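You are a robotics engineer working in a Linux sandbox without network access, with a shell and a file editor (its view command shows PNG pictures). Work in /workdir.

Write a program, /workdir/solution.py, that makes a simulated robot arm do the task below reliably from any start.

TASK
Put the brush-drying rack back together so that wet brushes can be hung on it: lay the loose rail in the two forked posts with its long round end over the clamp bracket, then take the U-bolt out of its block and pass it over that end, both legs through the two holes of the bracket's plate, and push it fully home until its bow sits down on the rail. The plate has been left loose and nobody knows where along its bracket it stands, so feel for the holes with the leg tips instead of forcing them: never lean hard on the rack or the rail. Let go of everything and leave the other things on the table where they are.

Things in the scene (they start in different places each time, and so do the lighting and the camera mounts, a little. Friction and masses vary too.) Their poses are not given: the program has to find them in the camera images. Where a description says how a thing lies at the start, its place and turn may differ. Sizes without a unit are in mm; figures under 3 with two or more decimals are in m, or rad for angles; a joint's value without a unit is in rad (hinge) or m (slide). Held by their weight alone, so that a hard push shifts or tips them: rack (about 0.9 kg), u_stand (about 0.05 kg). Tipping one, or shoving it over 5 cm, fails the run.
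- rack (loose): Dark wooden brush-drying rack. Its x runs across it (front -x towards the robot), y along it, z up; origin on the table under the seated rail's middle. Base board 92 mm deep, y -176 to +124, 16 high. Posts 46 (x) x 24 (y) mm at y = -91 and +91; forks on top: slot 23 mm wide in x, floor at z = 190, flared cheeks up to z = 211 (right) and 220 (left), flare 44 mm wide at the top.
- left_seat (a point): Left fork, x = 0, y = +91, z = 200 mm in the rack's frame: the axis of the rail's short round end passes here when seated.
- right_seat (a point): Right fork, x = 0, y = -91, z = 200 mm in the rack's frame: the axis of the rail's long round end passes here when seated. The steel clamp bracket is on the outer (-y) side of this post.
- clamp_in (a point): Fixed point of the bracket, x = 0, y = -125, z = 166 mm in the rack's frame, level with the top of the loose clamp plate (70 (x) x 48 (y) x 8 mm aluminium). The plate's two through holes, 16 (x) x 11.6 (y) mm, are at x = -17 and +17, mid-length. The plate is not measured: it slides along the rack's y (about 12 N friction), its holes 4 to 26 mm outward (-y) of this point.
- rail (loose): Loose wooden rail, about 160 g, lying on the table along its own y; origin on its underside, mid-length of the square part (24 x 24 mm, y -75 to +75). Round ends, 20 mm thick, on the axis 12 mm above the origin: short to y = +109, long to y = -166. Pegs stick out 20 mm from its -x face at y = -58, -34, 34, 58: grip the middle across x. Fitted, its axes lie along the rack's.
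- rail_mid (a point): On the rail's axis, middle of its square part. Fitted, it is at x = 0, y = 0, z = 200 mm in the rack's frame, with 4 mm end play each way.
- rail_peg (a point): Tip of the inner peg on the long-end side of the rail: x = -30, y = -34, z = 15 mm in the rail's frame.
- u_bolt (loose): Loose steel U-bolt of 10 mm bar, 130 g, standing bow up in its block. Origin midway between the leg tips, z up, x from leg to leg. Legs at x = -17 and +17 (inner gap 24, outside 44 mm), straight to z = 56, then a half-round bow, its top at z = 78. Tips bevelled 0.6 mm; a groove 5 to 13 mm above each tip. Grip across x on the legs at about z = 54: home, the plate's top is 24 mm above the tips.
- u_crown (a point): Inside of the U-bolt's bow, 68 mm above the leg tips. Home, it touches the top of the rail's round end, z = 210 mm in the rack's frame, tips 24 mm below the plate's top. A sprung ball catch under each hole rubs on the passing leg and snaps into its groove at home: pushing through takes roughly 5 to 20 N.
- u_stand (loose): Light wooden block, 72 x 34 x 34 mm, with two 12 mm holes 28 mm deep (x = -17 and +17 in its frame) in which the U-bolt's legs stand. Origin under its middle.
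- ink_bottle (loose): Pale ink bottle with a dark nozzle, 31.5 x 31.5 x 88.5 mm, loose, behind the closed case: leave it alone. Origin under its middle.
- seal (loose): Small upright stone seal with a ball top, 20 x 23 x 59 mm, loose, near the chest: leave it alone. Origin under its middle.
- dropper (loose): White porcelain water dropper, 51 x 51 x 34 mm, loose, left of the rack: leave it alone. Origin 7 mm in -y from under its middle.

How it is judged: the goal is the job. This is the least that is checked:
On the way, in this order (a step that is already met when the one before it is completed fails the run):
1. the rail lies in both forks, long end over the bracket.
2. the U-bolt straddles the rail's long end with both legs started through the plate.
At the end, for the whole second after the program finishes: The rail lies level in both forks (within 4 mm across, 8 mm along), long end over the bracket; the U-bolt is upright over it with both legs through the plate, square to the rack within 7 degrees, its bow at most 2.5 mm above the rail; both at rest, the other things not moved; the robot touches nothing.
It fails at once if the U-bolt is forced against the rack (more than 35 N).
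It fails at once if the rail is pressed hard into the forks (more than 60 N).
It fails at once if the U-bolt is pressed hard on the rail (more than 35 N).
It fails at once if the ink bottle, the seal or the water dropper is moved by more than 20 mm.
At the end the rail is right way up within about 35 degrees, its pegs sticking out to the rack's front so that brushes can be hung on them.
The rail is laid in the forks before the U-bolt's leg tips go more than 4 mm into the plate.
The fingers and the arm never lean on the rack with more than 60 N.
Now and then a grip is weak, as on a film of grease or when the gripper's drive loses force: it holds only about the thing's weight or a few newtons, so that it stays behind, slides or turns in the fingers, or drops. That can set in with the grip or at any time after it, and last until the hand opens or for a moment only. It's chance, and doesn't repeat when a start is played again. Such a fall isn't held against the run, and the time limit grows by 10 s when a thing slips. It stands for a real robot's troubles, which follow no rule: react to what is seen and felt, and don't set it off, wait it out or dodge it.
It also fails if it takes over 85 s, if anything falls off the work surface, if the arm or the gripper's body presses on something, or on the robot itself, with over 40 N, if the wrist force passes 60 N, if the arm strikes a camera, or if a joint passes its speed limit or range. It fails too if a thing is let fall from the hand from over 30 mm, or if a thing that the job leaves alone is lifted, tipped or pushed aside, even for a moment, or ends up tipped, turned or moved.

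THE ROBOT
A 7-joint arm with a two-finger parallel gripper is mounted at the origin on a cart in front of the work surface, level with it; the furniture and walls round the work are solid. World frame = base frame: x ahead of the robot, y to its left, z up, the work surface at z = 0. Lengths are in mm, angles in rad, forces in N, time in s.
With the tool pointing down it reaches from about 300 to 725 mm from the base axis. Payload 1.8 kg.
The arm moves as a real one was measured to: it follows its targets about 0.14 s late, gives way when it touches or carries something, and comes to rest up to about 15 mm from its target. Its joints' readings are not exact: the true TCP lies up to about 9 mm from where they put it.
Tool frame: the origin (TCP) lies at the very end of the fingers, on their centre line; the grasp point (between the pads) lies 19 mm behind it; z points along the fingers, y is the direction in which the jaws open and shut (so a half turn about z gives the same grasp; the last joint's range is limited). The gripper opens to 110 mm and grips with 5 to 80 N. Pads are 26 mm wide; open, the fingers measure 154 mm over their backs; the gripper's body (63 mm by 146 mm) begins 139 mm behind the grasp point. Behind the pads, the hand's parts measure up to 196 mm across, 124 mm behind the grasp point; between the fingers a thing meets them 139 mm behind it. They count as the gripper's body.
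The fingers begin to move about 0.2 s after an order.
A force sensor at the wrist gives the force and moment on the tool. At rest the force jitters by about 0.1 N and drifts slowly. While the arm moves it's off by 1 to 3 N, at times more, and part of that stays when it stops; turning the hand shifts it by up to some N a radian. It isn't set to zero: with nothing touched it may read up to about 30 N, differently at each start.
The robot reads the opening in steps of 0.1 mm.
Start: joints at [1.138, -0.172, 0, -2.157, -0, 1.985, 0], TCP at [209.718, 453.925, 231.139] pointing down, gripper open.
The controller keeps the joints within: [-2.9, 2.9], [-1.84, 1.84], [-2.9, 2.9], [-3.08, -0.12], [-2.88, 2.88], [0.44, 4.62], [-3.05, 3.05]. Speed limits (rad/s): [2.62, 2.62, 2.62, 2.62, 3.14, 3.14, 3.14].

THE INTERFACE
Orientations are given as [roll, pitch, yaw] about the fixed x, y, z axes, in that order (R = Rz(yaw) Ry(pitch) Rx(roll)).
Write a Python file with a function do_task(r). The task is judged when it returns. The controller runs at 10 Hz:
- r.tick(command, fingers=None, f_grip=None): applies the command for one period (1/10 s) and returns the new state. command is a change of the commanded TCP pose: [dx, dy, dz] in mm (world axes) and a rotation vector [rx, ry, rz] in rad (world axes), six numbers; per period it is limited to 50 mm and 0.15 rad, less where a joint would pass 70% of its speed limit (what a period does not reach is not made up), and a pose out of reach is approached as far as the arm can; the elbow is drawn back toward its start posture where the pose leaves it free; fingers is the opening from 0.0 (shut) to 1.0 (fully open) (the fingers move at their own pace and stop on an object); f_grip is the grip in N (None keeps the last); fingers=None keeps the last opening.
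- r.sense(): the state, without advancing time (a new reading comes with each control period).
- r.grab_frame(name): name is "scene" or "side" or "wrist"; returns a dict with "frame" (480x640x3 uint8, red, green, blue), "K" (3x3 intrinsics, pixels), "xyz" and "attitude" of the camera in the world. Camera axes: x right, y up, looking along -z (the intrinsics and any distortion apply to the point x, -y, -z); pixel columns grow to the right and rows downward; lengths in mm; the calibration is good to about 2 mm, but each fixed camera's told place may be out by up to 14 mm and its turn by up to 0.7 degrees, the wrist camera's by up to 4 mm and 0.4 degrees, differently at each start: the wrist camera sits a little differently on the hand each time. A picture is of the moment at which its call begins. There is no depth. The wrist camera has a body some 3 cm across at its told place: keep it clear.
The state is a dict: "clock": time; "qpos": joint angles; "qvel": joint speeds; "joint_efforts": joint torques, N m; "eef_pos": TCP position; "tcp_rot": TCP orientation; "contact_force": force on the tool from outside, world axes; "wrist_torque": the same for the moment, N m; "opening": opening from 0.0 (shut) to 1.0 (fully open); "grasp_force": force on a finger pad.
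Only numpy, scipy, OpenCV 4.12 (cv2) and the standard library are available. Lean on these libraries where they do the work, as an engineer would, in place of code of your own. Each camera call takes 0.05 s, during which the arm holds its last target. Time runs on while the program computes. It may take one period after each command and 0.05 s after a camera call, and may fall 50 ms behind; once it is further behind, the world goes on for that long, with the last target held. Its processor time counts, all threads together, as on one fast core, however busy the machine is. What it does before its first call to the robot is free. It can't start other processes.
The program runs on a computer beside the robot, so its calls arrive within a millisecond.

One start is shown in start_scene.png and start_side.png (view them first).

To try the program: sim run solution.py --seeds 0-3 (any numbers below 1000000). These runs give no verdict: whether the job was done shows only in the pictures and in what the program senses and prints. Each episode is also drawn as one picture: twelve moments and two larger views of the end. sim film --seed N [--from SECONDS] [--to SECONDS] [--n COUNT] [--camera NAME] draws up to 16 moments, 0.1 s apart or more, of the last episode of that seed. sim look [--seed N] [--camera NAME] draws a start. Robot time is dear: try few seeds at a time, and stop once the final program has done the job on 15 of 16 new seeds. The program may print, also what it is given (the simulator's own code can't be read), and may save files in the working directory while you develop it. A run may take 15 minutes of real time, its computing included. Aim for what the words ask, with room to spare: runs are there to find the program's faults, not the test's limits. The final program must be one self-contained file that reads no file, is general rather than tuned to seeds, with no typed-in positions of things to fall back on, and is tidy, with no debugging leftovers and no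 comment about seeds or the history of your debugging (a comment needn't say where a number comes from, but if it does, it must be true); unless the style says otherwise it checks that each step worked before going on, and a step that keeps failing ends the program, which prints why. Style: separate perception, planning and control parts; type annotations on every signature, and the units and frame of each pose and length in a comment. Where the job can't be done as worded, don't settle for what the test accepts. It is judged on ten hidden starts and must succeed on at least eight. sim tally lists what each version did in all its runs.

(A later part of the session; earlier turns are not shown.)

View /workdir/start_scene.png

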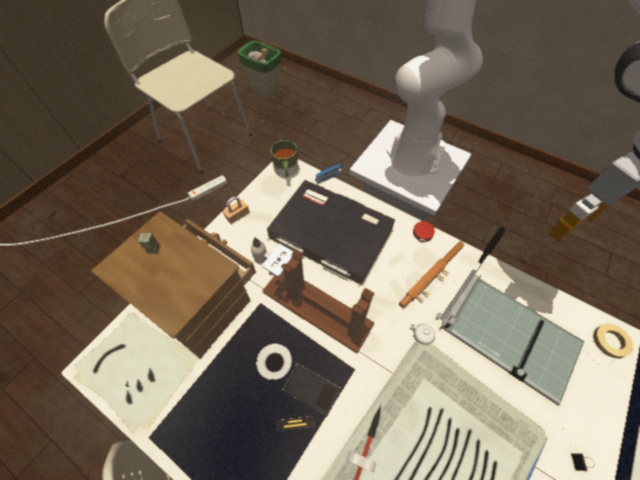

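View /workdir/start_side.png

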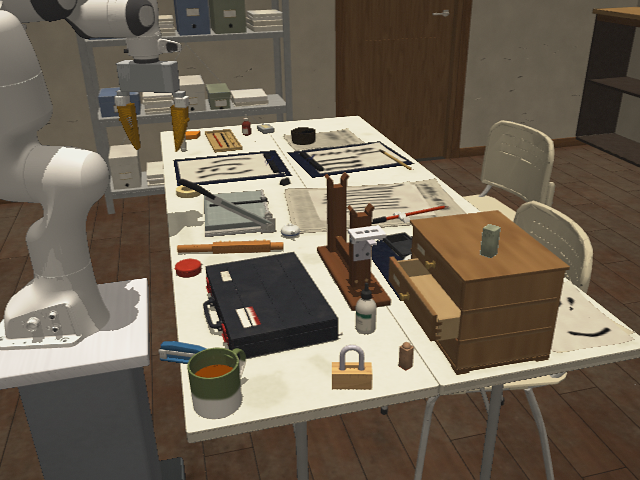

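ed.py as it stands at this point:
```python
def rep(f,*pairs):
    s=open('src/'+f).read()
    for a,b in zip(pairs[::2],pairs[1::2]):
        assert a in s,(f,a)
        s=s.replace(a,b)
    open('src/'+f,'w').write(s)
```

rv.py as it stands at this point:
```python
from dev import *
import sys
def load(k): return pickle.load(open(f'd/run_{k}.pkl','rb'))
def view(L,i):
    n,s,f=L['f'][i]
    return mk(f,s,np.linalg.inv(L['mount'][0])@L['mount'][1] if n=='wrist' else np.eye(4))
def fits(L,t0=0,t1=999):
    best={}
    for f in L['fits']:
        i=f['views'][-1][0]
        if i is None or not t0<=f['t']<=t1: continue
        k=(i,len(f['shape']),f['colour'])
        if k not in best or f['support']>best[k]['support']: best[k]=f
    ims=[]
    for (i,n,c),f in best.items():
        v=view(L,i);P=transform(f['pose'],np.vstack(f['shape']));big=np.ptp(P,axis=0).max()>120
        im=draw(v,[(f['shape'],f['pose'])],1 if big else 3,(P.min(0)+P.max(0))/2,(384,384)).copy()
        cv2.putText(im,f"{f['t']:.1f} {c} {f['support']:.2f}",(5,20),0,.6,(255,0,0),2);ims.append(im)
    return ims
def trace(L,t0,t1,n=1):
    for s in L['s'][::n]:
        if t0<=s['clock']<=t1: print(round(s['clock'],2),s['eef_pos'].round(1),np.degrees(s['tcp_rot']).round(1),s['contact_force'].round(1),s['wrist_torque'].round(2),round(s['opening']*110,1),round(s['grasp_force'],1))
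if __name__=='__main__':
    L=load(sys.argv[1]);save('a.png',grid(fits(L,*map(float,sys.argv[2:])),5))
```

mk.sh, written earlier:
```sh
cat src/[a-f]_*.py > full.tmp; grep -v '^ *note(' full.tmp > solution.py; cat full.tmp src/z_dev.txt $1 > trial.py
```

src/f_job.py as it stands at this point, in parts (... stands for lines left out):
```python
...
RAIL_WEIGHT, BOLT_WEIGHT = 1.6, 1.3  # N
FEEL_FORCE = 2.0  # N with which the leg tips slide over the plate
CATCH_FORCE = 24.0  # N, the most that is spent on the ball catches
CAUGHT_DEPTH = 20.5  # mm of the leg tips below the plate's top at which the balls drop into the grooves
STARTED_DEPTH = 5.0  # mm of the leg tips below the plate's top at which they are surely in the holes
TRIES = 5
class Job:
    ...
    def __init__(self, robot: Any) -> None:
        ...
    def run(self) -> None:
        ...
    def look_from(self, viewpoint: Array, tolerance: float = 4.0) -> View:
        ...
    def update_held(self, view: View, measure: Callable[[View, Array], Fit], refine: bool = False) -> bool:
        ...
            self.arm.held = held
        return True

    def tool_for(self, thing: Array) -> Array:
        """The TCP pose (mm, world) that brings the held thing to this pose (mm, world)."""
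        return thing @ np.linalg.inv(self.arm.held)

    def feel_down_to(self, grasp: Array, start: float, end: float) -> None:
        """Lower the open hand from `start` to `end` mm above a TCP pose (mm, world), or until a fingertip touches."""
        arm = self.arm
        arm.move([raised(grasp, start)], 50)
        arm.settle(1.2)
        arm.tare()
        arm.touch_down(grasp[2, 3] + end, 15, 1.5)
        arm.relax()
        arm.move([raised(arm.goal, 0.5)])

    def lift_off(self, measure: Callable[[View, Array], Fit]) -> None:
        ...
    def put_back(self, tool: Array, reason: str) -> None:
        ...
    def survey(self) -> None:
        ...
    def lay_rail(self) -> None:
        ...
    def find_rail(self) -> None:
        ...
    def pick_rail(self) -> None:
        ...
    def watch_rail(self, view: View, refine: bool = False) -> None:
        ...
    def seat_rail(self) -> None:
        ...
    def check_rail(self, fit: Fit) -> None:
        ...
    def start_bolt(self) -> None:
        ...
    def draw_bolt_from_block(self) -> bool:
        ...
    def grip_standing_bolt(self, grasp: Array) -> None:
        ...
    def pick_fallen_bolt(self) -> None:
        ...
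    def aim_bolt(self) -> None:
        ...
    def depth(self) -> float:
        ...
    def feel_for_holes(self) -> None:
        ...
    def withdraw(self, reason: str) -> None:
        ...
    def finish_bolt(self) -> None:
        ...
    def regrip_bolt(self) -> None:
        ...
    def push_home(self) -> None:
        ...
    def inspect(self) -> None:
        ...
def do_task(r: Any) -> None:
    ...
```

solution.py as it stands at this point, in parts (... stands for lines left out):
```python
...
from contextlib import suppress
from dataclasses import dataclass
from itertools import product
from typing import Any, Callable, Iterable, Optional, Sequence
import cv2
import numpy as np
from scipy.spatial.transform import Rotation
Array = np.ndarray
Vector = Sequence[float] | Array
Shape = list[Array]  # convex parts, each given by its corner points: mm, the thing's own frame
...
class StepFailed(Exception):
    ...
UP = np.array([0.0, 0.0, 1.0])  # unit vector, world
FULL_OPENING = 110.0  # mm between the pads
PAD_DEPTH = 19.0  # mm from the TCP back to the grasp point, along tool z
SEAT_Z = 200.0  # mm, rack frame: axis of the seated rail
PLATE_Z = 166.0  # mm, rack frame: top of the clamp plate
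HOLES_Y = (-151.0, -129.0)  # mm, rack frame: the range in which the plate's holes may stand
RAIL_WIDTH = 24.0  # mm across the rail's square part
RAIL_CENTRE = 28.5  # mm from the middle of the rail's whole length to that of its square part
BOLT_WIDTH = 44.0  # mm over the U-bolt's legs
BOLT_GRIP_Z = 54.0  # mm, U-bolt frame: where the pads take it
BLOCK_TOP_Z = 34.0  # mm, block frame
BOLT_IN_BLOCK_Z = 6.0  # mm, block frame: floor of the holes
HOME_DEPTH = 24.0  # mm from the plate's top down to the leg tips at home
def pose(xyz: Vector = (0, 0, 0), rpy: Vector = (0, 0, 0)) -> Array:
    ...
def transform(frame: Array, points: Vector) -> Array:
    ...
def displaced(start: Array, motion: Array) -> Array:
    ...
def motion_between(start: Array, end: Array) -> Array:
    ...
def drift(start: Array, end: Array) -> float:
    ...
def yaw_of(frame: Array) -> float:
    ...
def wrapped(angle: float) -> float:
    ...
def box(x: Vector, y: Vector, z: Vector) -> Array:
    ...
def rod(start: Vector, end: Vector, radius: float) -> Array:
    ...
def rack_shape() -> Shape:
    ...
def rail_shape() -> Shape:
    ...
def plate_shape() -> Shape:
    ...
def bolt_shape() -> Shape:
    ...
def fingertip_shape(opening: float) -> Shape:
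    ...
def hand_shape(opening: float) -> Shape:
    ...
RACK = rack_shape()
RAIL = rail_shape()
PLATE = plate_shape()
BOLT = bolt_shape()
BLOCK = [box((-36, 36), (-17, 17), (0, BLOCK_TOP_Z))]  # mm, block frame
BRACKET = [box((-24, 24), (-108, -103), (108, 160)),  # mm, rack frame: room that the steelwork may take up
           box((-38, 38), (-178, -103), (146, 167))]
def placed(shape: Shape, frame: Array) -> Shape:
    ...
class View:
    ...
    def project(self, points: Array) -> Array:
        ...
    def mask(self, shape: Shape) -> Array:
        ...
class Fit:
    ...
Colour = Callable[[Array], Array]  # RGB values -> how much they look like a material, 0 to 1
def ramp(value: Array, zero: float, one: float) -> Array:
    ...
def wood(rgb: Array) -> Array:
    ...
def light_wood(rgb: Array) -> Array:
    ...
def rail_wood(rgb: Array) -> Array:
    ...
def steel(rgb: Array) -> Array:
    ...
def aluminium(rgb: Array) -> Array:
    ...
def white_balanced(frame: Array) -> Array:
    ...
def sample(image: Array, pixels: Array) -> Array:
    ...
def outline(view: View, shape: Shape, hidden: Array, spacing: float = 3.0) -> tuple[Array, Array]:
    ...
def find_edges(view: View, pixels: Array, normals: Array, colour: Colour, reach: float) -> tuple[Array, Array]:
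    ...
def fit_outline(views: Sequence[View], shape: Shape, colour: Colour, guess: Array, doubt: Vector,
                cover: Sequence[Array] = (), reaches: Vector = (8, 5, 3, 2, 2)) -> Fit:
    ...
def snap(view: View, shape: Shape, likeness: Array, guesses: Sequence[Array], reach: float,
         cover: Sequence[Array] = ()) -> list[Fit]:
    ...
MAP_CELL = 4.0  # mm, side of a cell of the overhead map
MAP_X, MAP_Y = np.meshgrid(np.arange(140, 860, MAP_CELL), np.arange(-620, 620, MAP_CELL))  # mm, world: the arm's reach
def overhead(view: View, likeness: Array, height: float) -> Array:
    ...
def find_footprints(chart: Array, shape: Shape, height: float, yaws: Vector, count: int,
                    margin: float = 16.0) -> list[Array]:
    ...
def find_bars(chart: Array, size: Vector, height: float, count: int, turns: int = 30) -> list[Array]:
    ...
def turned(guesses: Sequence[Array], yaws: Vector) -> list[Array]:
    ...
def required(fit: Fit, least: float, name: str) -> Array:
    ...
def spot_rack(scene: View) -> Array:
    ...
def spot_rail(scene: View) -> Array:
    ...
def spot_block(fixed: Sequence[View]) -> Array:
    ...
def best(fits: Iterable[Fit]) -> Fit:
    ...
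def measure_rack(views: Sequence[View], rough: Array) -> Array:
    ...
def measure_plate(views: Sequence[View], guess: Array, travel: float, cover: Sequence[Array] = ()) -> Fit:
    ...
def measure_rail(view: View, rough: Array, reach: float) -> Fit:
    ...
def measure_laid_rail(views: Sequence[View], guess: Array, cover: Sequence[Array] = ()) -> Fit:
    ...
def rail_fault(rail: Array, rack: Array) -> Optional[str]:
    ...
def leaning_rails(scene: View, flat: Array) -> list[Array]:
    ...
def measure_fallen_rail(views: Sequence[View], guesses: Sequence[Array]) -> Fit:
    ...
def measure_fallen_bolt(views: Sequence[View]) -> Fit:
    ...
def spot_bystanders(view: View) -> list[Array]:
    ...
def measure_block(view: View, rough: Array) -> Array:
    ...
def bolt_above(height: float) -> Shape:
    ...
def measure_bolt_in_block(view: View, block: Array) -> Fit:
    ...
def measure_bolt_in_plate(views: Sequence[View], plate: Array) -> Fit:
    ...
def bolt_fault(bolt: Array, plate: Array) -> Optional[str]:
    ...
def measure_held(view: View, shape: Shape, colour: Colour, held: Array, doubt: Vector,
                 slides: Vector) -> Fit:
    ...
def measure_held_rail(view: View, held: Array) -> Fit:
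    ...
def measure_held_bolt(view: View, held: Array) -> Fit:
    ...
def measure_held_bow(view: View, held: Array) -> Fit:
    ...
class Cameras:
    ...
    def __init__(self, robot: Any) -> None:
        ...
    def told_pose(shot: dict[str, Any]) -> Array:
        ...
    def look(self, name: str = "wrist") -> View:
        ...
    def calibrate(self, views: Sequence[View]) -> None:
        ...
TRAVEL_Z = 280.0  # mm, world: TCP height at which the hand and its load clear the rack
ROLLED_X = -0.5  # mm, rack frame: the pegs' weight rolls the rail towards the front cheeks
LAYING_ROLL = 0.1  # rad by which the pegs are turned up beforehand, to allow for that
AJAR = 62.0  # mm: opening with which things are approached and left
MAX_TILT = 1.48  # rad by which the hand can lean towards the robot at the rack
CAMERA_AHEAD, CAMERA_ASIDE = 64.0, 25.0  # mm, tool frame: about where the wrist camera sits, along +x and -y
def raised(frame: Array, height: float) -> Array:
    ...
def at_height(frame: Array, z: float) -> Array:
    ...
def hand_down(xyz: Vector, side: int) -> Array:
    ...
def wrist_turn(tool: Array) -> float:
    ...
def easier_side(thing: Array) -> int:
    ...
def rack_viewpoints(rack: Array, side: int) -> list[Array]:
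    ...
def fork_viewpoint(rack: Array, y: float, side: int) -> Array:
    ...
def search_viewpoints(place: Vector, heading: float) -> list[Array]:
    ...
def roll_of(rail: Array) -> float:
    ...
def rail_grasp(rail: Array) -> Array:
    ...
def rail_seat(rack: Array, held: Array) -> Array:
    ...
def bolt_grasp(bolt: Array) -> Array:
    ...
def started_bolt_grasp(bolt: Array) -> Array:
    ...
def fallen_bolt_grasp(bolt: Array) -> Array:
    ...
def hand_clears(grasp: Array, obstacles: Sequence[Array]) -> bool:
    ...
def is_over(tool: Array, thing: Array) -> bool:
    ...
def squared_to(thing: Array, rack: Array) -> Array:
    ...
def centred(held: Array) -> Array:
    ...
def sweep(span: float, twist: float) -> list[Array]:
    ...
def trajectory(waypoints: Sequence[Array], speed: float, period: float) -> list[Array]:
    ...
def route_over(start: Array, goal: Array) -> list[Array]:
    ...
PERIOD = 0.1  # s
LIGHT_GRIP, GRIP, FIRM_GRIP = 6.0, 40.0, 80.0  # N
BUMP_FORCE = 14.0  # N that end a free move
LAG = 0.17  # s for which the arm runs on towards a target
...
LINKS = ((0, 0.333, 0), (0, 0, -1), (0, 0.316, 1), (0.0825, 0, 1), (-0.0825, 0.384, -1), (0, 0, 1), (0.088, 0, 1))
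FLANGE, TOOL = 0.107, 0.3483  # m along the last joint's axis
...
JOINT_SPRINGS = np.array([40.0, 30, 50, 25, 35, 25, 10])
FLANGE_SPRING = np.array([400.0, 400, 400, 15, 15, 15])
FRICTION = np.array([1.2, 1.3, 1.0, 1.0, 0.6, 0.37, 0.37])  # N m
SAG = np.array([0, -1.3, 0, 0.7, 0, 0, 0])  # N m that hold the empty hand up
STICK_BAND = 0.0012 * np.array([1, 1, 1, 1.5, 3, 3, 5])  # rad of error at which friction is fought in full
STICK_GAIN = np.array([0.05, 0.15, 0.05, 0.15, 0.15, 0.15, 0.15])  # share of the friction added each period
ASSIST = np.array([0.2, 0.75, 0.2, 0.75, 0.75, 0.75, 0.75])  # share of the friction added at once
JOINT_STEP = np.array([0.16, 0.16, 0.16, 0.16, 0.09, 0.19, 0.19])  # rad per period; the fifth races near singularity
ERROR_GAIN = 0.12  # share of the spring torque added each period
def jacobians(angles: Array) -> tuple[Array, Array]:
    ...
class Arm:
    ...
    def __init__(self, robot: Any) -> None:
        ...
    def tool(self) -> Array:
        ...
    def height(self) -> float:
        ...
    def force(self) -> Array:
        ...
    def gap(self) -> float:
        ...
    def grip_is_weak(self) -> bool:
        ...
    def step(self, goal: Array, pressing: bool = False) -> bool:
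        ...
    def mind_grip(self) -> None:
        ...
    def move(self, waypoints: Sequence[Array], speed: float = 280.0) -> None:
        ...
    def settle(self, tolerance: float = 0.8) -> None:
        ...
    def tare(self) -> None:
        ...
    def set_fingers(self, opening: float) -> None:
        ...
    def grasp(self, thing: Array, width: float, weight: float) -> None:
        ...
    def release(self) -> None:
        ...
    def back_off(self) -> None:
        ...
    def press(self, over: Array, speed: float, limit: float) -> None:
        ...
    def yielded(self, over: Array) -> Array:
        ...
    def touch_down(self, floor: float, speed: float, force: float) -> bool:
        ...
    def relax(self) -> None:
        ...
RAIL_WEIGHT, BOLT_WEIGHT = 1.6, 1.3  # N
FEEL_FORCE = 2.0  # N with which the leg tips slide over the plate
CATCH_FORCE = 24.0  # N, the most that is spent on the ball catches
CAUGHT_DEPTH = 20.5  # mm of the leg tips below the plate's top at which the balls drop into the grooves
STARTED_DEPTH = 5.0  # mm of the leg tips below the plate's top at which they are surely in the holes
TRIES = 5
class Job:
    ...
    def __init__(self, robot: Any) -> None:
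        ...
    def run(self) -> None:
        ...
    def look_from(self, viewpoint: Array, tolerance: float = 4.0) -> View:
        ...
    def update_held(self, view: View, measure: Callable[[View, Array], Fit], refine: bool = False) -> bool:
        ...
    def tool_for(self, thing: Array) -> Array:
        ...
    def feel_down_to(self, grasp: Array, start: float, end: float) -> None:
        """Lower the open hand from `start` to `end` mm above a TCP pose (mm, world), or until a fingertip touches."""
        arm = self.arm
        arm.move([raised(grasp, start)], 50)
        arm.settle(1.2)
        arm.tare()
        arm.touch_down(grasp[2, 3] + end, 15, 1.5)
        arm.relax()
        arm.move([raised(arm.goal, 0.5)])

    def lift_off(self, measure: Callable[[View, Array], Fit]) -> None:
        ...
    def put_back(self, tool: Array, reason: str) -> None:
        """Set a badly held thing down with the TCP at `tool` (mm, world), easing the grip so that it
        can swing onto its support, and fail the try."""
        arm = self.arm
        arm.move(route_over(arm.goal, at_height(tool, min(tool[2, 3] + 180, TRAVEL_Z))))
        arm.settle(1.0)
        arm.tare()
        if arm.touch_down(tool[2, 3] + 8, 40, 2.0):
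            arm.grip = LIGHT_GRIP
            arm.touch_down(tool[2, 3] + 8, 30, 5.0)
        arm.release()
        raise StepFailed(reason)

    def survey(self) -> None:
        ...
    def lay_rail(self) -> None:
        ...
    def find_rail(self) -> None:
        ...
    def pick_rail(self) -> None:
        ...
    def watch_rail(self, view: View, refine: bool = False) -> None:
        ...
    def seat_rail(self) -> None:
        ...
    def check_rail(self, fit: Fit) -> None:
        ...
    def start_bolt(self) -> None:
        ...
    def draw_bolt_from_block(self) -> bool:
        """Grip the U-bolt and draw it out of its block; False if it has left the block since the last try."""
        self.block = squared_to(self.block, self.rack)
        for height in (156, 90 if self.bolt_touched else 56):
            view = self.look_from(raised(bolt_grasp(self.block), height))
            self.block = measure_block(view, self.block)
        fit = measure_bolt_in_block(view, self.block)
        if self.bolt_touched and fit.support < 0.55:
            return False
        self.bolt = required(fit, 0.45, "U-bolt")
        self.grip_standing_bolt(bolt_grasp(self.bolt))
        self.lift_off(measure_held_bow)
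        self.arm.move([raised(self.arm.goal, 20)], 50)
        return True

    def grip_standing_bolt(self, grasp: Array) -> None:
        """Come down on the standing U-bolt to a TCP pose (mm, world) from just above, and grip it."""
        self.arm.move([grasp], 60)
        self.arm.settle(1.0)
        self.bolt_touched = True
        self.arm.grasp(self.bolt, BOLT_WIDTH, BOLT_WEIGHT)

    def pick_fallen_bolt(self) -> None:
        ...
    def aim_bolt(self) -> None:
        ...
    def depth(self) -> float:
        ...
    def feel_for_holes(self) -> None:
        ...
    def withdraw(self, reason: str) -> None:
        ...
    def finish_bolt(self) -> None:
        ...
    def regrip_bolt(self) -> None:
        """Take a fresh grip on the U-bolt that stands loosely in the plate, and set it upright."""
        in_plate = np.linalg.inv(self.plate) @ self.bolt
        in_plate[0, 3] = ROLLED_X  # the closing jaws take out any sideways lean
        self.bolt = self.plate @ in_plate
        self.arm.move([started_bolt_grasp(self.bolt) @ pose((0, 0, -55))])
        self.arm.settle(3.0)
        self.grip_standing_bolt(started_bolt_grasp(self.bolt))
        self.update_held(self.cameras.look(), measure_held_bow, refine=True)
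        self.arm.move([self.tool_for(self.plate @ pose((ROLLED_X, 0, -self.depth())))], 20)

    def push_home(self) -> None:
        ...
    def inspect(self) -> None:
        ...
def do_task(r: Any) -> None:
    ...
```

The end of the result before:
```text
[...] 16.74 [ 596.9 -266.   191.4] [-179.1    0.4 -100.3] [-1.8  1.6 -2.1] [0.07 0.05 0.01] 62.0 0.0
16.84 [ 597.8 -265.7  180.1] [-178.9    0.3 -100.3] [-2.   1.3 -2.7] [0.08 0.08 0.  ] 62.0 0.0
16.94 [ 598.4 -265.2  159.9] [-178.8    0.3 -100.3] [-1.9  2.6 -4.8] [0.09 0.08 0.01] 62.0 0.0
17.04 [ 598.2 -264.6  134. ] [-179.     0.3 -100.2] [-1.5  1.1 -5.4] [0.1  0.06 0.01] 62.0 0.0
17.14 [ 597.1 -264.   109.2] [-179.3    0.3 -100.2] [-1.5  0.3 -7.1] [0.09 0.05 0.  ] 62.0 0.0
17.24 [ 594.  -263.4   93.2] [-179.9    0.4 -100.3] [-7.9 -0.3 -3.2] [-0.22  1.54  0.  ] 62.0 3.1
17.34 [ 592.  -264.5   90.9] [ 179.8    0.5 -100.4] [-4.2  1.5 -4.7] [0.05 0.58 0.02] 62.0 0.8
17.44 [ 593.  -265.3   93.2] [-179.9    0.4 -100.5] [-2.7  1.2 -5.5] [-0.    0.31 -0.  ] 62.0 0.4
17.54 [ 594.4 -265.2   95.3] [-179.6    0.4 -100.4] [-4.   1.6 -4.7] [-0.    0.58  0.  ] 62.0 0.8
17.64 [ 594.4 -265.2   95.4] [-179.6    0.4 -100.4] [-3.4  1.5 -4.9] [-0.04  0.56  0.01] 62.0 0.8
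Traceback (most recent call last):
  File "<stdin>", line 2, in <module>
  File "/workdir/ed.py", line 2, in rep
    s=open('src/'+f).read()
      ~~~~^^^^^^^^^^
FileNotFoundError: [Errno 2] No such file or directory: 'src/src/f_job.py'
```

```bash
cd /workdir && set -e; grep -c pad_room src/f_job.py || true; python3 - <<'E'
from ed import rep
rep('f_job.py','''        self.block = squared_to(self.block, self.rack)
        for height in (156, 90 if self.bolt_touched else 56):
''','''        arm = self.arm
        arm.opening = BOLT_WIDTH + 6  # the block may stand close beside furniture
        self.block = squared_to(self.block, self.rack)
        for height in (156, 90):
''')
rep('f_job.py','''        self.grip_standing_bolt(bolt_grasp(self.bolt))
        self.lift_off(measure_held_bow)
        self.arm.move([raised(self.arm.goal, 20)], 50)
        return True

    def grip_standing_bolt(self, grasp: Array) -> None:
        """Come down on the standing U-bolt to a TCP pose (mm, world) from just above, and grip it."""
        self.arm.move([grasp], 60)
        self.arm.settle(1.0)
        self.bolt_touched = True
        self.arm.grasp(self.bolt, BOLT_WIDTH, BOLT_WEIGHT)
''','''        grasp = bolt_grasp(self.bolt)
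        self.feel_down_to(grasp, 18, 2)
        if arm.height > grasp[2, 3] + 15:
            arm.back_off()
            raise StepFailed("there is no room for the fingers beside the U-bolt")
        self.bolt_touched = True
        arm.grasp(self.bolt, BOLT_WIDTH, BOLT_WEIGHT)
        self.lift_off(measure_held_bow)
        arm.move([raised(arm.goal, 20)], 50)
        return True
''')
rep('f_job.py','''        arm = self.arm
        heading = yaw_of(bolt_grasp(self.rack))
''','''        arm = self.arm
        arm.opening = AJAR
        heading = yaw_of(bolt_grasp(self.rack))
''')
rep('f_job.py','''        self.arm.move([started_bolt_grasp(self.bolt) @ pose((0, 0, -55))])
        self.arm.settle(3.0)
        self.grip_standing_bolt(started_bolt_grasp(self.bolt))
        self.update_held(self.cameras.look(), measure_held_bow, refine=True)
        self.arm.move([''','''        arm, grasp = self.arm, started_bolt_grasp(self.bolt)
        arm.move([grasp @ pose((0, 0, -55))])
        arm.settle(3.0)
        arm.move([grasp], 60)
        arm.settle(1.0)
        arm.grasp(self.bolt, BOLT_WIDTH, BOLT_WEIGHT)
        self.update_held(self.cameras.look(), measure_held_bow, refine=True)
        arm.move([''')
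E
sh mk.sh; diff solution_v_15of16.bak solution.py | wc -l; grep -c grip_standing solution.py || true
sim run trial.py --seeds 109 2>&1 | tail -32; python3 -c "
from rv import *
np.set_printoptions(suppress=True,linewidth=200)
L=load('900.05');t=[s['clock'] for s in L['s'] if s['eef_pos'][2]<120 and s['eef_pos'][1]<-200][0];trace(L,t,t+7,2)"
```

```text
0
46
0
seed 109: ran (62.48 s, 0.43 s of it while the program computed)
  peaks (forces smoothed over 0.04 s; joint_speed as a share of its limit): {'wrist_N': 7.22, 'joint_speed': 0.55}
  printed:
    5.1 plate [  -0.8 -141.2  172.1   -0.    -0.    -0. ] 0.98
    12.5 held [ 13.3   0.2  -7.4 179.6  -0.   90. ] 0.95
    13.8 held [ 13.4   0.1  -7.5 179.6  -0.   90.1] 0.95
    16.4 held [ 13.3  -0.1  -7.3 179.3  -0.   90.1] 0.91
    17.2 held [ 13.4  -0.1  -7.3 179.4  -0.   90.1] 0.91
    20.5 touch -1.16 [-1.2  0.1  5.3]
    22.5 rail [ -1.7   0.6 197.8  -0.2  -7.    0.1] 0.84
    28.4 bolt [-0.   0.1  6.  -0.7 -0.   0. ] 0.84
    Try 1 at starting the U-bolt failed at 33.3 s: there is no room for the fingers beside the U-bolt.
    35.0 bolt [-0.1  0.1  6.  -0.7  0.  -0. ] 0.83
    Try 2 at starting the U-bolt failed at 40.3 s: there is no room for the fingers beside the U-bolt.
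    42.0 bolt [-0.1  0.1  6.  -0.7 -0.   0.1] 0.81
    Try 3 at starting the U-bolt failed at 47.0 s: there is no room for the fingers beside the U-bolt.
    48.7 bolt [-0.   0.   6.  -0.7 -0.   0.2] 0.79
    Try 4 at starting the U-bolt failed at 54.0 s: there is no room for the fingers beside the U-bolt.
    55.7 bolt [-0.1  0.1  6.  -0.7 -0.   0. ] 0.84
    Try 5 at starting the U-bolt failed at 61.1 s: there is no room for the fingers beside the U-bolt.
    Stopped: starting the U-bolt failed 5 times.
    log 900.05
seed 109 drawn, picture: /workdir/pics/film_72_109.png
1 run
29.03 [ 596.5 -264.8  109.5] [-179.3    0.4 -100.4] [-1.8  0.6 -4.6] [0.06 0.06 0.01] 50.0 0.0
29.23 [ 597.  -262.4   93.1] [-179.4    0.3 -100.1] [-1.7  2.3 -5.3] [0.09 0.06 0.  ] 50.0 0.0
29.43 [ 594.2 -262.6   82.3] [-179.7    0.2 -100.1] [-4.7  1.4 -1.1] [0.16 0.74 0.02] 50.0 1.8
29.63 [ 593.1 -266.6   73.2] [-179.6   -0.2 -100.4] [-4.9 -1.8 -2.8] [-1.05  0.67 -0.17] 50.0 2.3
29.83 [ 595.8 -268.5   64.2] [-179.3   -0.3 -100.6] [-1.5 -1.3 -4.8] [-0.51 -0.03 -0.08] 50.0 0.9
30.03 [ 595.6 -268.1   63.8] [-179.3   -0.3 -100.7] [-2.6 -1.5 -3.5] [-0.84  0.2  -0.13] 50.0 1.7
30.23 [ 595.5 -268.1   63.7] [-179.3   -0.3 -100.7] [-2.5 -1.9 -3.5] [-0.84  0.16 -0.13] 50.0 1.6
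30.43 [ 595.6 -268.1   63.8] [-179.3   -0.3 -100.7] [-2.7 -2.2 -3.3] [-1.01  0.28 -0.16] 50.0 1.9
30.63 [ 595.5 -268.    63.8] [-179.3   -0.3 -100.7] [-2.1 -2.6 -3.7] [-1.12  0.06 -0.17] 50.0 2.0
30.83 [ 595.5 -267.9   63.8] [-179.3   -0.3 -100.7] [-2.1 -3.3 -3.8] [-1.29  0.06 -0.2 ] 50.0 2.3
31.03 [ 595.4 -267.8   63.9] [-179.3   -0.3 -100.7] [-1.2 -3.8 -4.8] [-1.52 -0.11 -0.23] 50.0 2.6
31.23 [ 595.4 -267.8   63.9] [-179.3   -0.3 -100.7] [-1.1 -3.9 -5. ] [-1.57 -0.18 -0.24] 50.0 2.7
31.43 [ 595.4 -267.7   63.9] [-179.3   -0.3 -100.7] [-1.2 -4.4 -4.7] [-1.76 -0.16 -0.28] 50.0 3.0
31.63 [ 595.4 -267.7   63.9] [-179.3   -0.3 -100.7] [-1.3 -4.9 -5. ] [-1.85 -0.14 -0.3 ] 50.0 3.1
31.83 [ 595.4 -267.7   63.9] [-179.3   -0.3 -100.7] [-1.3 -5.5 -5. ] [-1.98 -0.12 -0.31] 50.0 3.3
32.03 [ 595.4 -267.6   63.9] [-179.3   -0.3 -100.7] [-1.4 -5.5 -5.4] [-2.02 -0.1  -0.32] 50.0 3.4
32.23 [ 595.8 -267.8   63.7] [-179.2   -0.3 -100.7] [-4.  -4.3 -3.1] [-1.67  0.61 -0.25] 50.0 3.1
32.43 [ 595.7 -268.3   63.4] [-179.2   -0.3 -100.7] [-2.6 -1.3 -3.4] [-0.81  0.19 -0.13] 50.0 1.6
32.63 [ 595.7 -268.6   63.5] [-179.2   -0.4 -100.7] [-2.7  0.  -4.4] [-0.36  0.18 -0.06] 50.0 0.8
32.83 [ 595.3 -268.6   65.7] [-179.3   -0.4 -100.6] [-2.1 -0.2 -5.6] [-0.36  0.15 -0.06] 50.0 0.8
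33.03 [ 595.8 -268.6   84.4] [-179.6   -0.4 -100.4] [-2.2  1.  -5.8] [0.06 0.06 0.  ] 50.0 0.0
33.23 [ 598.1 -265.4  117.7] [-179.3   -0.2 -100.2] [-0.8  2.4 -4.2] [0.13 0.03 0.01] 50.0 0.0
33.43 [ 598.9 -264.7  133.6] [-178.8   -0.2 -100.1] [-1.9  1.8 -3.7] [0.13 0.07 0.01] 50.0 0.0
33.63 [ 595.5 -264.6  141.9] [-179.6    0.1 -100.3] [-2.3  1.6 -6.5] [0.11 0.07 0.01] 50.0 0.0
33.83 [ 596.  -265.6  179.4] [-179.7    0.2 -100.4] [-3.4  1.1 -6.1] [0.07 0.03 0.  ] 50.0 0.0
34.03 [ 597.9 -265.8  200.5] [-178.9    0.1 -100.3] [-2.3  1.4 -3.3] [0.08 0.03 0.  ] 50.0 0.0
34.28 [ 595.7 -265.   193.9] [-179.5    0.3 -100.3] [-0.8  1.1 -4.7] [0.09 0.03 0.01] 50.0 0.0
34.48 [ 595.9 -265.3  179.3] [-179.2    0.2 -100.4] [-1.3  1.1 -3.9] [0.09 0.07 0.01] 50.0 0.0
34.68 [ 596.6 -264.7  143.3] [-179.3    0.2 -100.3] [-0.8  1.7 -7.2] [0.11 0.05 0.  ] 50.0 0.0
34.88 [ 594.5 -263.8  124.8] [-180.     0.3 -100.3] [-2.   1.7 -6.1] [0.09 0.03 0.  ] 50.0 0.0
35.13 [ 595.9 -265.3  130.7] [-179.5    0.2 -100.4] [-2.1  2.1 -4.3] [0.08 0.05 0.  ] 50.0 0.0
35.33 [ 596.2 -265.6  129.3] [-179.3    0.2 -100.4] [-2.3  1.  -4.2] [0.09 0.05 0.01] 50.0 0.0
35.53 [ 596.3 -265.4  119.2] [-179.1    0.2 -100.4] [-2.   0.9 -3.7] [0.11 0.08 0.02] 50.0 0.0
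35.73 [ 596.8 -265.2  102.7] [-179.2    0.2 -100.4] [-1.3  1.6 -4.9] [0.1  0.05 0.01] 50.0 0.0
35.93 [ 596.1 -264.2   87.8] [-179.3    0.2 -100.3] [-2.3  2.2 -4.7] [ 0.08  0.16 -0.  ] 50.0 0.3
```

```bash
cd /workdir && set -e; grep -n "56\b" src/a_geom.py; grep -n "BOLT_GRIP_Z\|PAD_DEPTH" src/a_geom.py; python3 - <<'E'
from ed import rep
rep('f_job.py','''    def feel_down_to(self, grasp: Array, start: float, end: float) -> None:
        """Lower the open hand from `start` to `end` mm above a TCP pose (mm, world), or until a fingertip touches."""
''','''    def feel_down_to(self, grasp: Array, start: float, end: float, force: float = 1.5) -> None:
        """Lower the open hand from `start` to `end` mm above a TCP pose (mm, world), or until it meets `force` N."""
''')
rep('f_job.py','arm.touch_down(grasp[2, 3] + end, 15, 1.5)','arm.touch_down(grasp[2, 3] + end, 15, force)')
rep('f_job.py','''        self.feel_down_to(grasp, 18, 2)
        if arm.height > grasp[2, 3] + 15:
            arm.back_off()
            raise StepFailed("there is no room for the fingers beside the U-bolt")
''','''        self.feel_down_to(grasp, 18, 2, 4.0)
        shortfall = arm.height - grasp[2, 3]
        note('shortfall', shortfall, arm.force)
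        if shortfall > 20:  # the fingertips do not reach the straight legs
            arm.back_off()
            raise StepFailed("there is no room for the fingers beside the U-bolt")
        if shortfall > 8:
            arm.grip = FIRM_GRIP
''')
E
sh mk.sh
sim run trial.py --seeds 109 2>&1 | tail -32; python3 -c "
from rv import *
np.set_printoptions(suppress=True,linewidth=200)
L=load('900.05');t=[s['clock'] for s in L['s'] if s['eef_pos'][2]<100 and s['eef_pos'][1]<-200][0];trace(L,t,t+8,3)"
```

```text
133:    bow = [(17 * np.cos(a), 0, 56 + 17 * np.sin(a)) for a in np.linspace(0, np.pi, 9)]
35:PAD_DEPTH = 19.0  # mm from the TCP back to the grasp point, along tool z
42:BOLT_GRIP_Z = 54.0  # mm, U-bolt frame: where the pads take it
seed 109: ran (51.65 s, 0.7 s of it while the program computed)
  peaks (forces smoothed over 0.04 s; joint_speed as a share of its limit): {'wrist_N': 8.3, 'joint_speed': 0.55}
  printed:
    5.1 plate [  -0.8 -141.2  172.1   -0.    -0.    -0. ] 0.98
    12.5 held [ 13.3   0.2  -7.4 179.6  -0.   90. ] 0.95
    13.8 held [ 13.4   0.1  -7.5 179.6  -0.   90.1] 0.95
    16.4 held [ 13.3  -0.1  -7.3 179.3  -0.   90.1] 0.91
    17.2 held [ 13.4  -0.1  -7.3 179.4  -0.   90.1] 0.91
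    20.5 touch -1.16 [-1.2  0.1  5.3]
    22.5 rail [ -1.7   0.6 197.8  -0.2  -7.    0.1] 0.84
    28.4 bolt [-0.   0.1  6.  -0.7 -0.   0. ] 0.84
    34.5 shortfall 1.26 [-0.8  5.1 -0.1]
    35.7 held [  -3.2    0.    37.3 -180.     0.1  -89.9] 0.87
    38.4 held [  -3.6    0.1   36.7 -179.4    0.1  -90.6] 0.99
    38.4 plate [-0.1  0.1 -0.8 -0.   0.  -0.1] 0.95
    42.4 held [  -3.6    0.1   36.7 -179.4    0.1  -90.7] 0.81
    42.4 touch 1.22 [-0.2  0.1  2.5]
    43.7 sank [-2.2  1.1 -3.1  0.1  0.2  0.1] [-0.2 -0.3 -0.2]
    44.5 held [  -3.6    0.1   36.8 -179.4    0.1  -90.7] 0.84
    44.5 in 11.14 [ 0.2 -0.  -0.1]
    45.9  h 24.83 [0.8 0.2 1.4]
    46.6  h 24.32 [-0.8  0.4  2. ]
    50.3 inspect [ -0.1  -0.7 -25.   -0.8  -0.    0.1] 0.81
    50.3 rail [ -2.    1.2 198.6   0.4  -5.5   0.1] 0.87
    Done: the rail lies in the forks, rolled -6 degrees, and the U-bolt is home with its tips 25.0 mm below the plate's top.
    WEAK 34.6 34.7 2 1.0937873389352148
    log 900.05
seed 109 drawn, picture: /workdir/pics/film_73_109.png
1 run
29.43 [ 594.2 -262.6   82.3] [-179.7    0.2 -100.1] [-4.7  1.4 -1.1] [0.16 0.74 0.02] 50.0 1.8
29.73 [ 595.7 -268.6   67.8] [-179.2   -0.3 -100.5] [-2.4 -0.3 -4.7] [-0.32  0.06 -0.06] 50.0 0.8
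30.03 [ 595.6 -268.1   63.8] [-179.3   -0.3 -100.7] [-2.6 -1.5 -3.5] [-0.84  0.2  -0.13] 50.0 1.7
30.33 [ 595.6 -268.1   63.7] [-179.3   -0.3 -100.7] [-2.8 -1.8 -3. ] [-0.93  0.21 -0.15] 50.0 1.8
30.63 [ 595.5 -268.    63.8] [-179.3   -0.3 -100.7] [-2.1 -2.6 -3.7] [-1.12  0.06 -0.17] 50.0 2.0
30.93 [ 595.4 -267.9   63.9] [-179.3   -0.3 -100.7] [-1.4 -3.3 -4.8] [-1.39 -0.12 -0.21] 50.0 2.4
31.23 [ 595.4 -267.8   63.9] [-179.3   -0.3 -100.7] [-1.1 -3.9 -5. ] [-1.57 -0.18 -0.24] 50.0 2.7
31.53 [ 595.4 -267.7   63.9] [-179.3   -0.3 -100.7] [-1.2 -4.8 -4.8] [-1.78 -0.16 -0.28] 50.0 3.0
31.83 [ 595.4 -267.7   63.9] [-179.3   -0.3 -100.7] [-1.3 -5.5 -5. ] [-1.98 -0.12 -0.31] 50.0 3.3
32.13 [ 595.6 -267.8   64. ] [-179.3   -0.3 -100.7] [-2.4 -4.8 -5. ] [-1.83  0.26 -0.29] 50.0 3.2
32.43 [ 595.9 -267.8   62.7] [-179.1   -0.3 -100.7] [-3.  -4.5 -2. ] [-1.79  0.29 -0.28] 50.0 3.2
32.73 [ 595.5 -267.7   61.1] [-179.    -0.3 -100.7] [-2.1 -5.2 -1.3] [-1.92 -0.06 -0.31] 50.0 3.6
33.03 [ 594.2 -267.4   59.2] [-179.1   -0.3 -100.7] [-2.5 -5.  -1. ] [-1.91  0.01 -0.31] 50.0 3.7
33.33 [ 593.1 -267.2   57.6] [-179.3   -0.2 -100.7] [-2.5 -5.1 -0.3] [-1.91  0.01 -0.32] 50.0 4.2
33.63 [ 592.3 -267.    56.5] [-179.4   -0.2 -100.7] [-2.4 -5.4 -0.1] [-1.94 -0.07 -0.33] 50.0 4.3
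33.93 [ 590.8 -266.7   53.4] [-179.6   -0.2 -100.7] [-2.6 -5.1 -0.8] [-1.88  0.05 -0.31] 50.0 3.8
34.23 [ 590.6 -266.7   47.5] [-179.6   -0.2 -100.7] [-2.5 -4.8 -1.6] [-1.8   0.08 -0.31] 50.0 3.5
34.53 [ 590.7 -267.5   47. ] [-179.5   -0.2 -100.8] [-2.1 -0.4 -5.2] [-0.42  0.17 -0.08] 50.0 1.0
34.83 [ 591.1 -267.5   47.7] [-179.5   -0.2 -100.7] [-1.3 -0.8 -6.8] [-0.57  0.05 -0.1 ] 40.2 40.9
35.13 [ 590.4 -267.3   48.8] [-179.6   -0.2 -100.7] [-1.9 -0.3 -7.8] [-0.62  0.04 -0.11] 40.2 40.9
35.43 [ 590.8 -263.9   62.7] [-179.7   -0.  -100.5] [-2.6  1.2 -5.3] [ 0.04  0.3  -0.  ] 40.2 40.7
35.78 [ 591.7 -263.9   66.4] [-179.5   -0.1 -100.4] [-2.2  1.8 -6.3] [0.1  0.11 0.01] 40.2 40.3
36.08 [ 590.8 -264.2   76.6] [-179.7   -0.1 -100.5] [-0.6  1.3 -6.4] [0.12 0.05 0.01] 40.2 40.0
36.38 [ 592.6 -266.4   87.7] [-179.3   -0.2 -100.6] [-1.7  1.4 -5.9] [ 0.09 -0.    0.  ] 40.2 40.0
36.68 [ 589.6 -265.2  103.9] [ 179.9   -0.1 -100.6] [-2.4  0.7 -9. ] [0.1  0.05 0.02] 40.2 40.0
36.98 [ 592.1 -263.4  197.3] [-180.     0.1 -100.4] [-0.8  2.9 -8.3] [ 0.08 -0.02  0.01] 40.2 40.0
```

View /workdir/pics/film_73_109.png

```bash
cd /workdir && diff solution_v_15of16.bak solution.py; md5sum solution.py; awk 'length>120' solution.py | wc -l; grep -n -i "note(\|seed" solution.py | wc -l
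```

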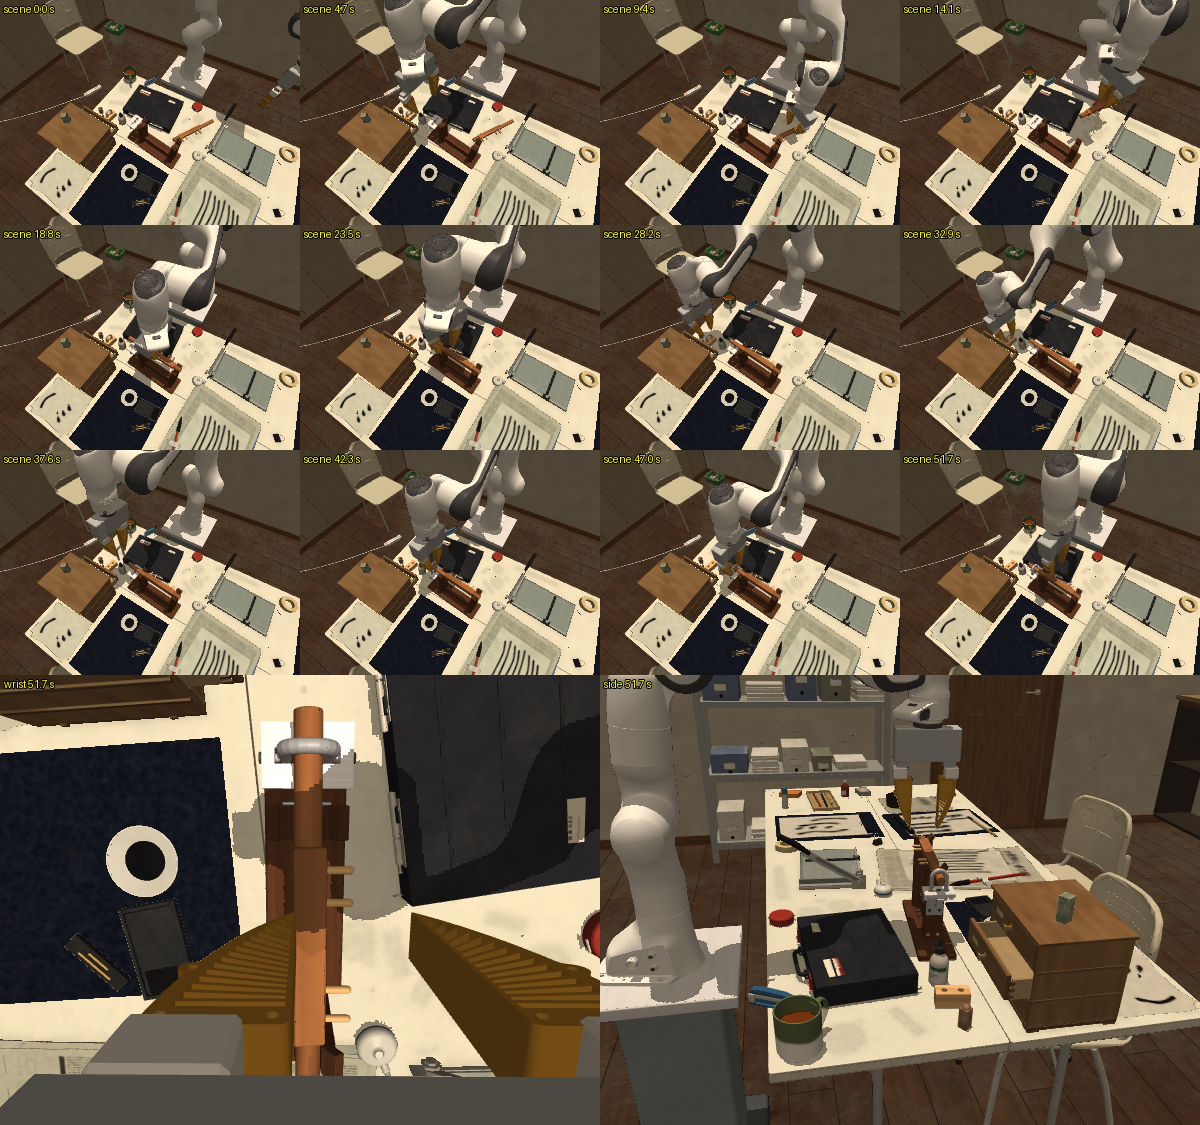

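```text
1077,1078c1077,1078
<     def feel_down_to(self, grasp: Array, start: float, end: float) -> None:
<         """Lower the open hand from `start` to `end` mm above a TCP pose (mm, world), or until a fingertip touches."""
---
>     def feel_down_to(self, grasp: Array, start: float, end: float, force: float = 1.5) -> None:
>         """Lower the open hand from `start` to `end` mm above a TCP pose (mm, world), or until it meets `force` N."""
1083c1083
<         arm.touch_down(grasp[2, 3] + end, 15, 1.5)
---
>         arm.touch_down(grasp[2, 3] + end, 15, force)
1239a1240,1241
>         arm = self.arm
>         arm.opening = BOLT_WIDTH + 6  # the block may stand close beside furniture
1241c1243
<         for height in (156, 90 if self.bolt_touched else 56):
---
>         for height in (156, 90):
1248c1250,1259
<         self.grip_standing_bolt(bolt_grasp(self.bolt))
---
>         grasp = bolt_grasp(self.bolt)
>         self.feel_down_to(grasp, 18, 2, 4.0)
>         shortfall = arm.height - grasp[2, 3]
>         if shortfall > 20:  # the fingertips do not reach the straight legs
>             arm.back_off()
>             raise StepFailed("there is no room for the fingers beside the U-bolt")
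>         if shortfall > 8:
>             arm.grip = FIRM_GRIP
>         self.bolt_touched = True
>         arm.grasp(self.bolt, BOLT_WIDTH, BOLT_WEIGHT)
1250c1261
<         self.arm.move([raised(self.arm.goal, 20)], 50)
---
>         arm.move([raised(arm.goal, 20)], 50)
1253,1259d1263
<     def grip_standing_bolt(self, grasp: Array) -> None:
<         """Come down on the standing U-bolt to a TCP pose (mm, world) from just above, and grip it."""
<         self.arm.move([grasp], 60)
<         self.arm.settle(1.0)
<         self.bolt_touched = True
<         self.arm.grasp(self.bolt, BOLT_WIDTH, BOLT_WEIGHT)
< 
1262a1267
>         arm.opening = AJAR
1350,1352c1355,1360
<         self.arm.move([started_bolt_grasp(self.bolt) @ pose((0, 0, -55))])
<         self.arm.settle(3.0)
<         self.grip_standing_bolt(started_bolt_grasp(self.bolt))
---
>         arm, grasp = self.arm, started_bolt_grasp(self.bolt)
>         arm.move([grasp @ pose((0, 0, -55))])
>         arm.settle(3.0)
>         arm.move([grasp], 60)
>         arm.settle(1.0)
>         arm.grasp(self.bolt, BOLT_WIDTH, BOLT_WEIGHT)
1354c1362
<         self.arm.move([self.tool_for(self.plate @ pose((ROLLED_X, 0, -self.depth())))], 20)
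---
>         arm.move([self.tool_for(self.plate @ pose((ROLLED_X, 0, -self.depth())))], 20)
e8dba905cded2b726f620fa469a02471  solution.py
0
0
```

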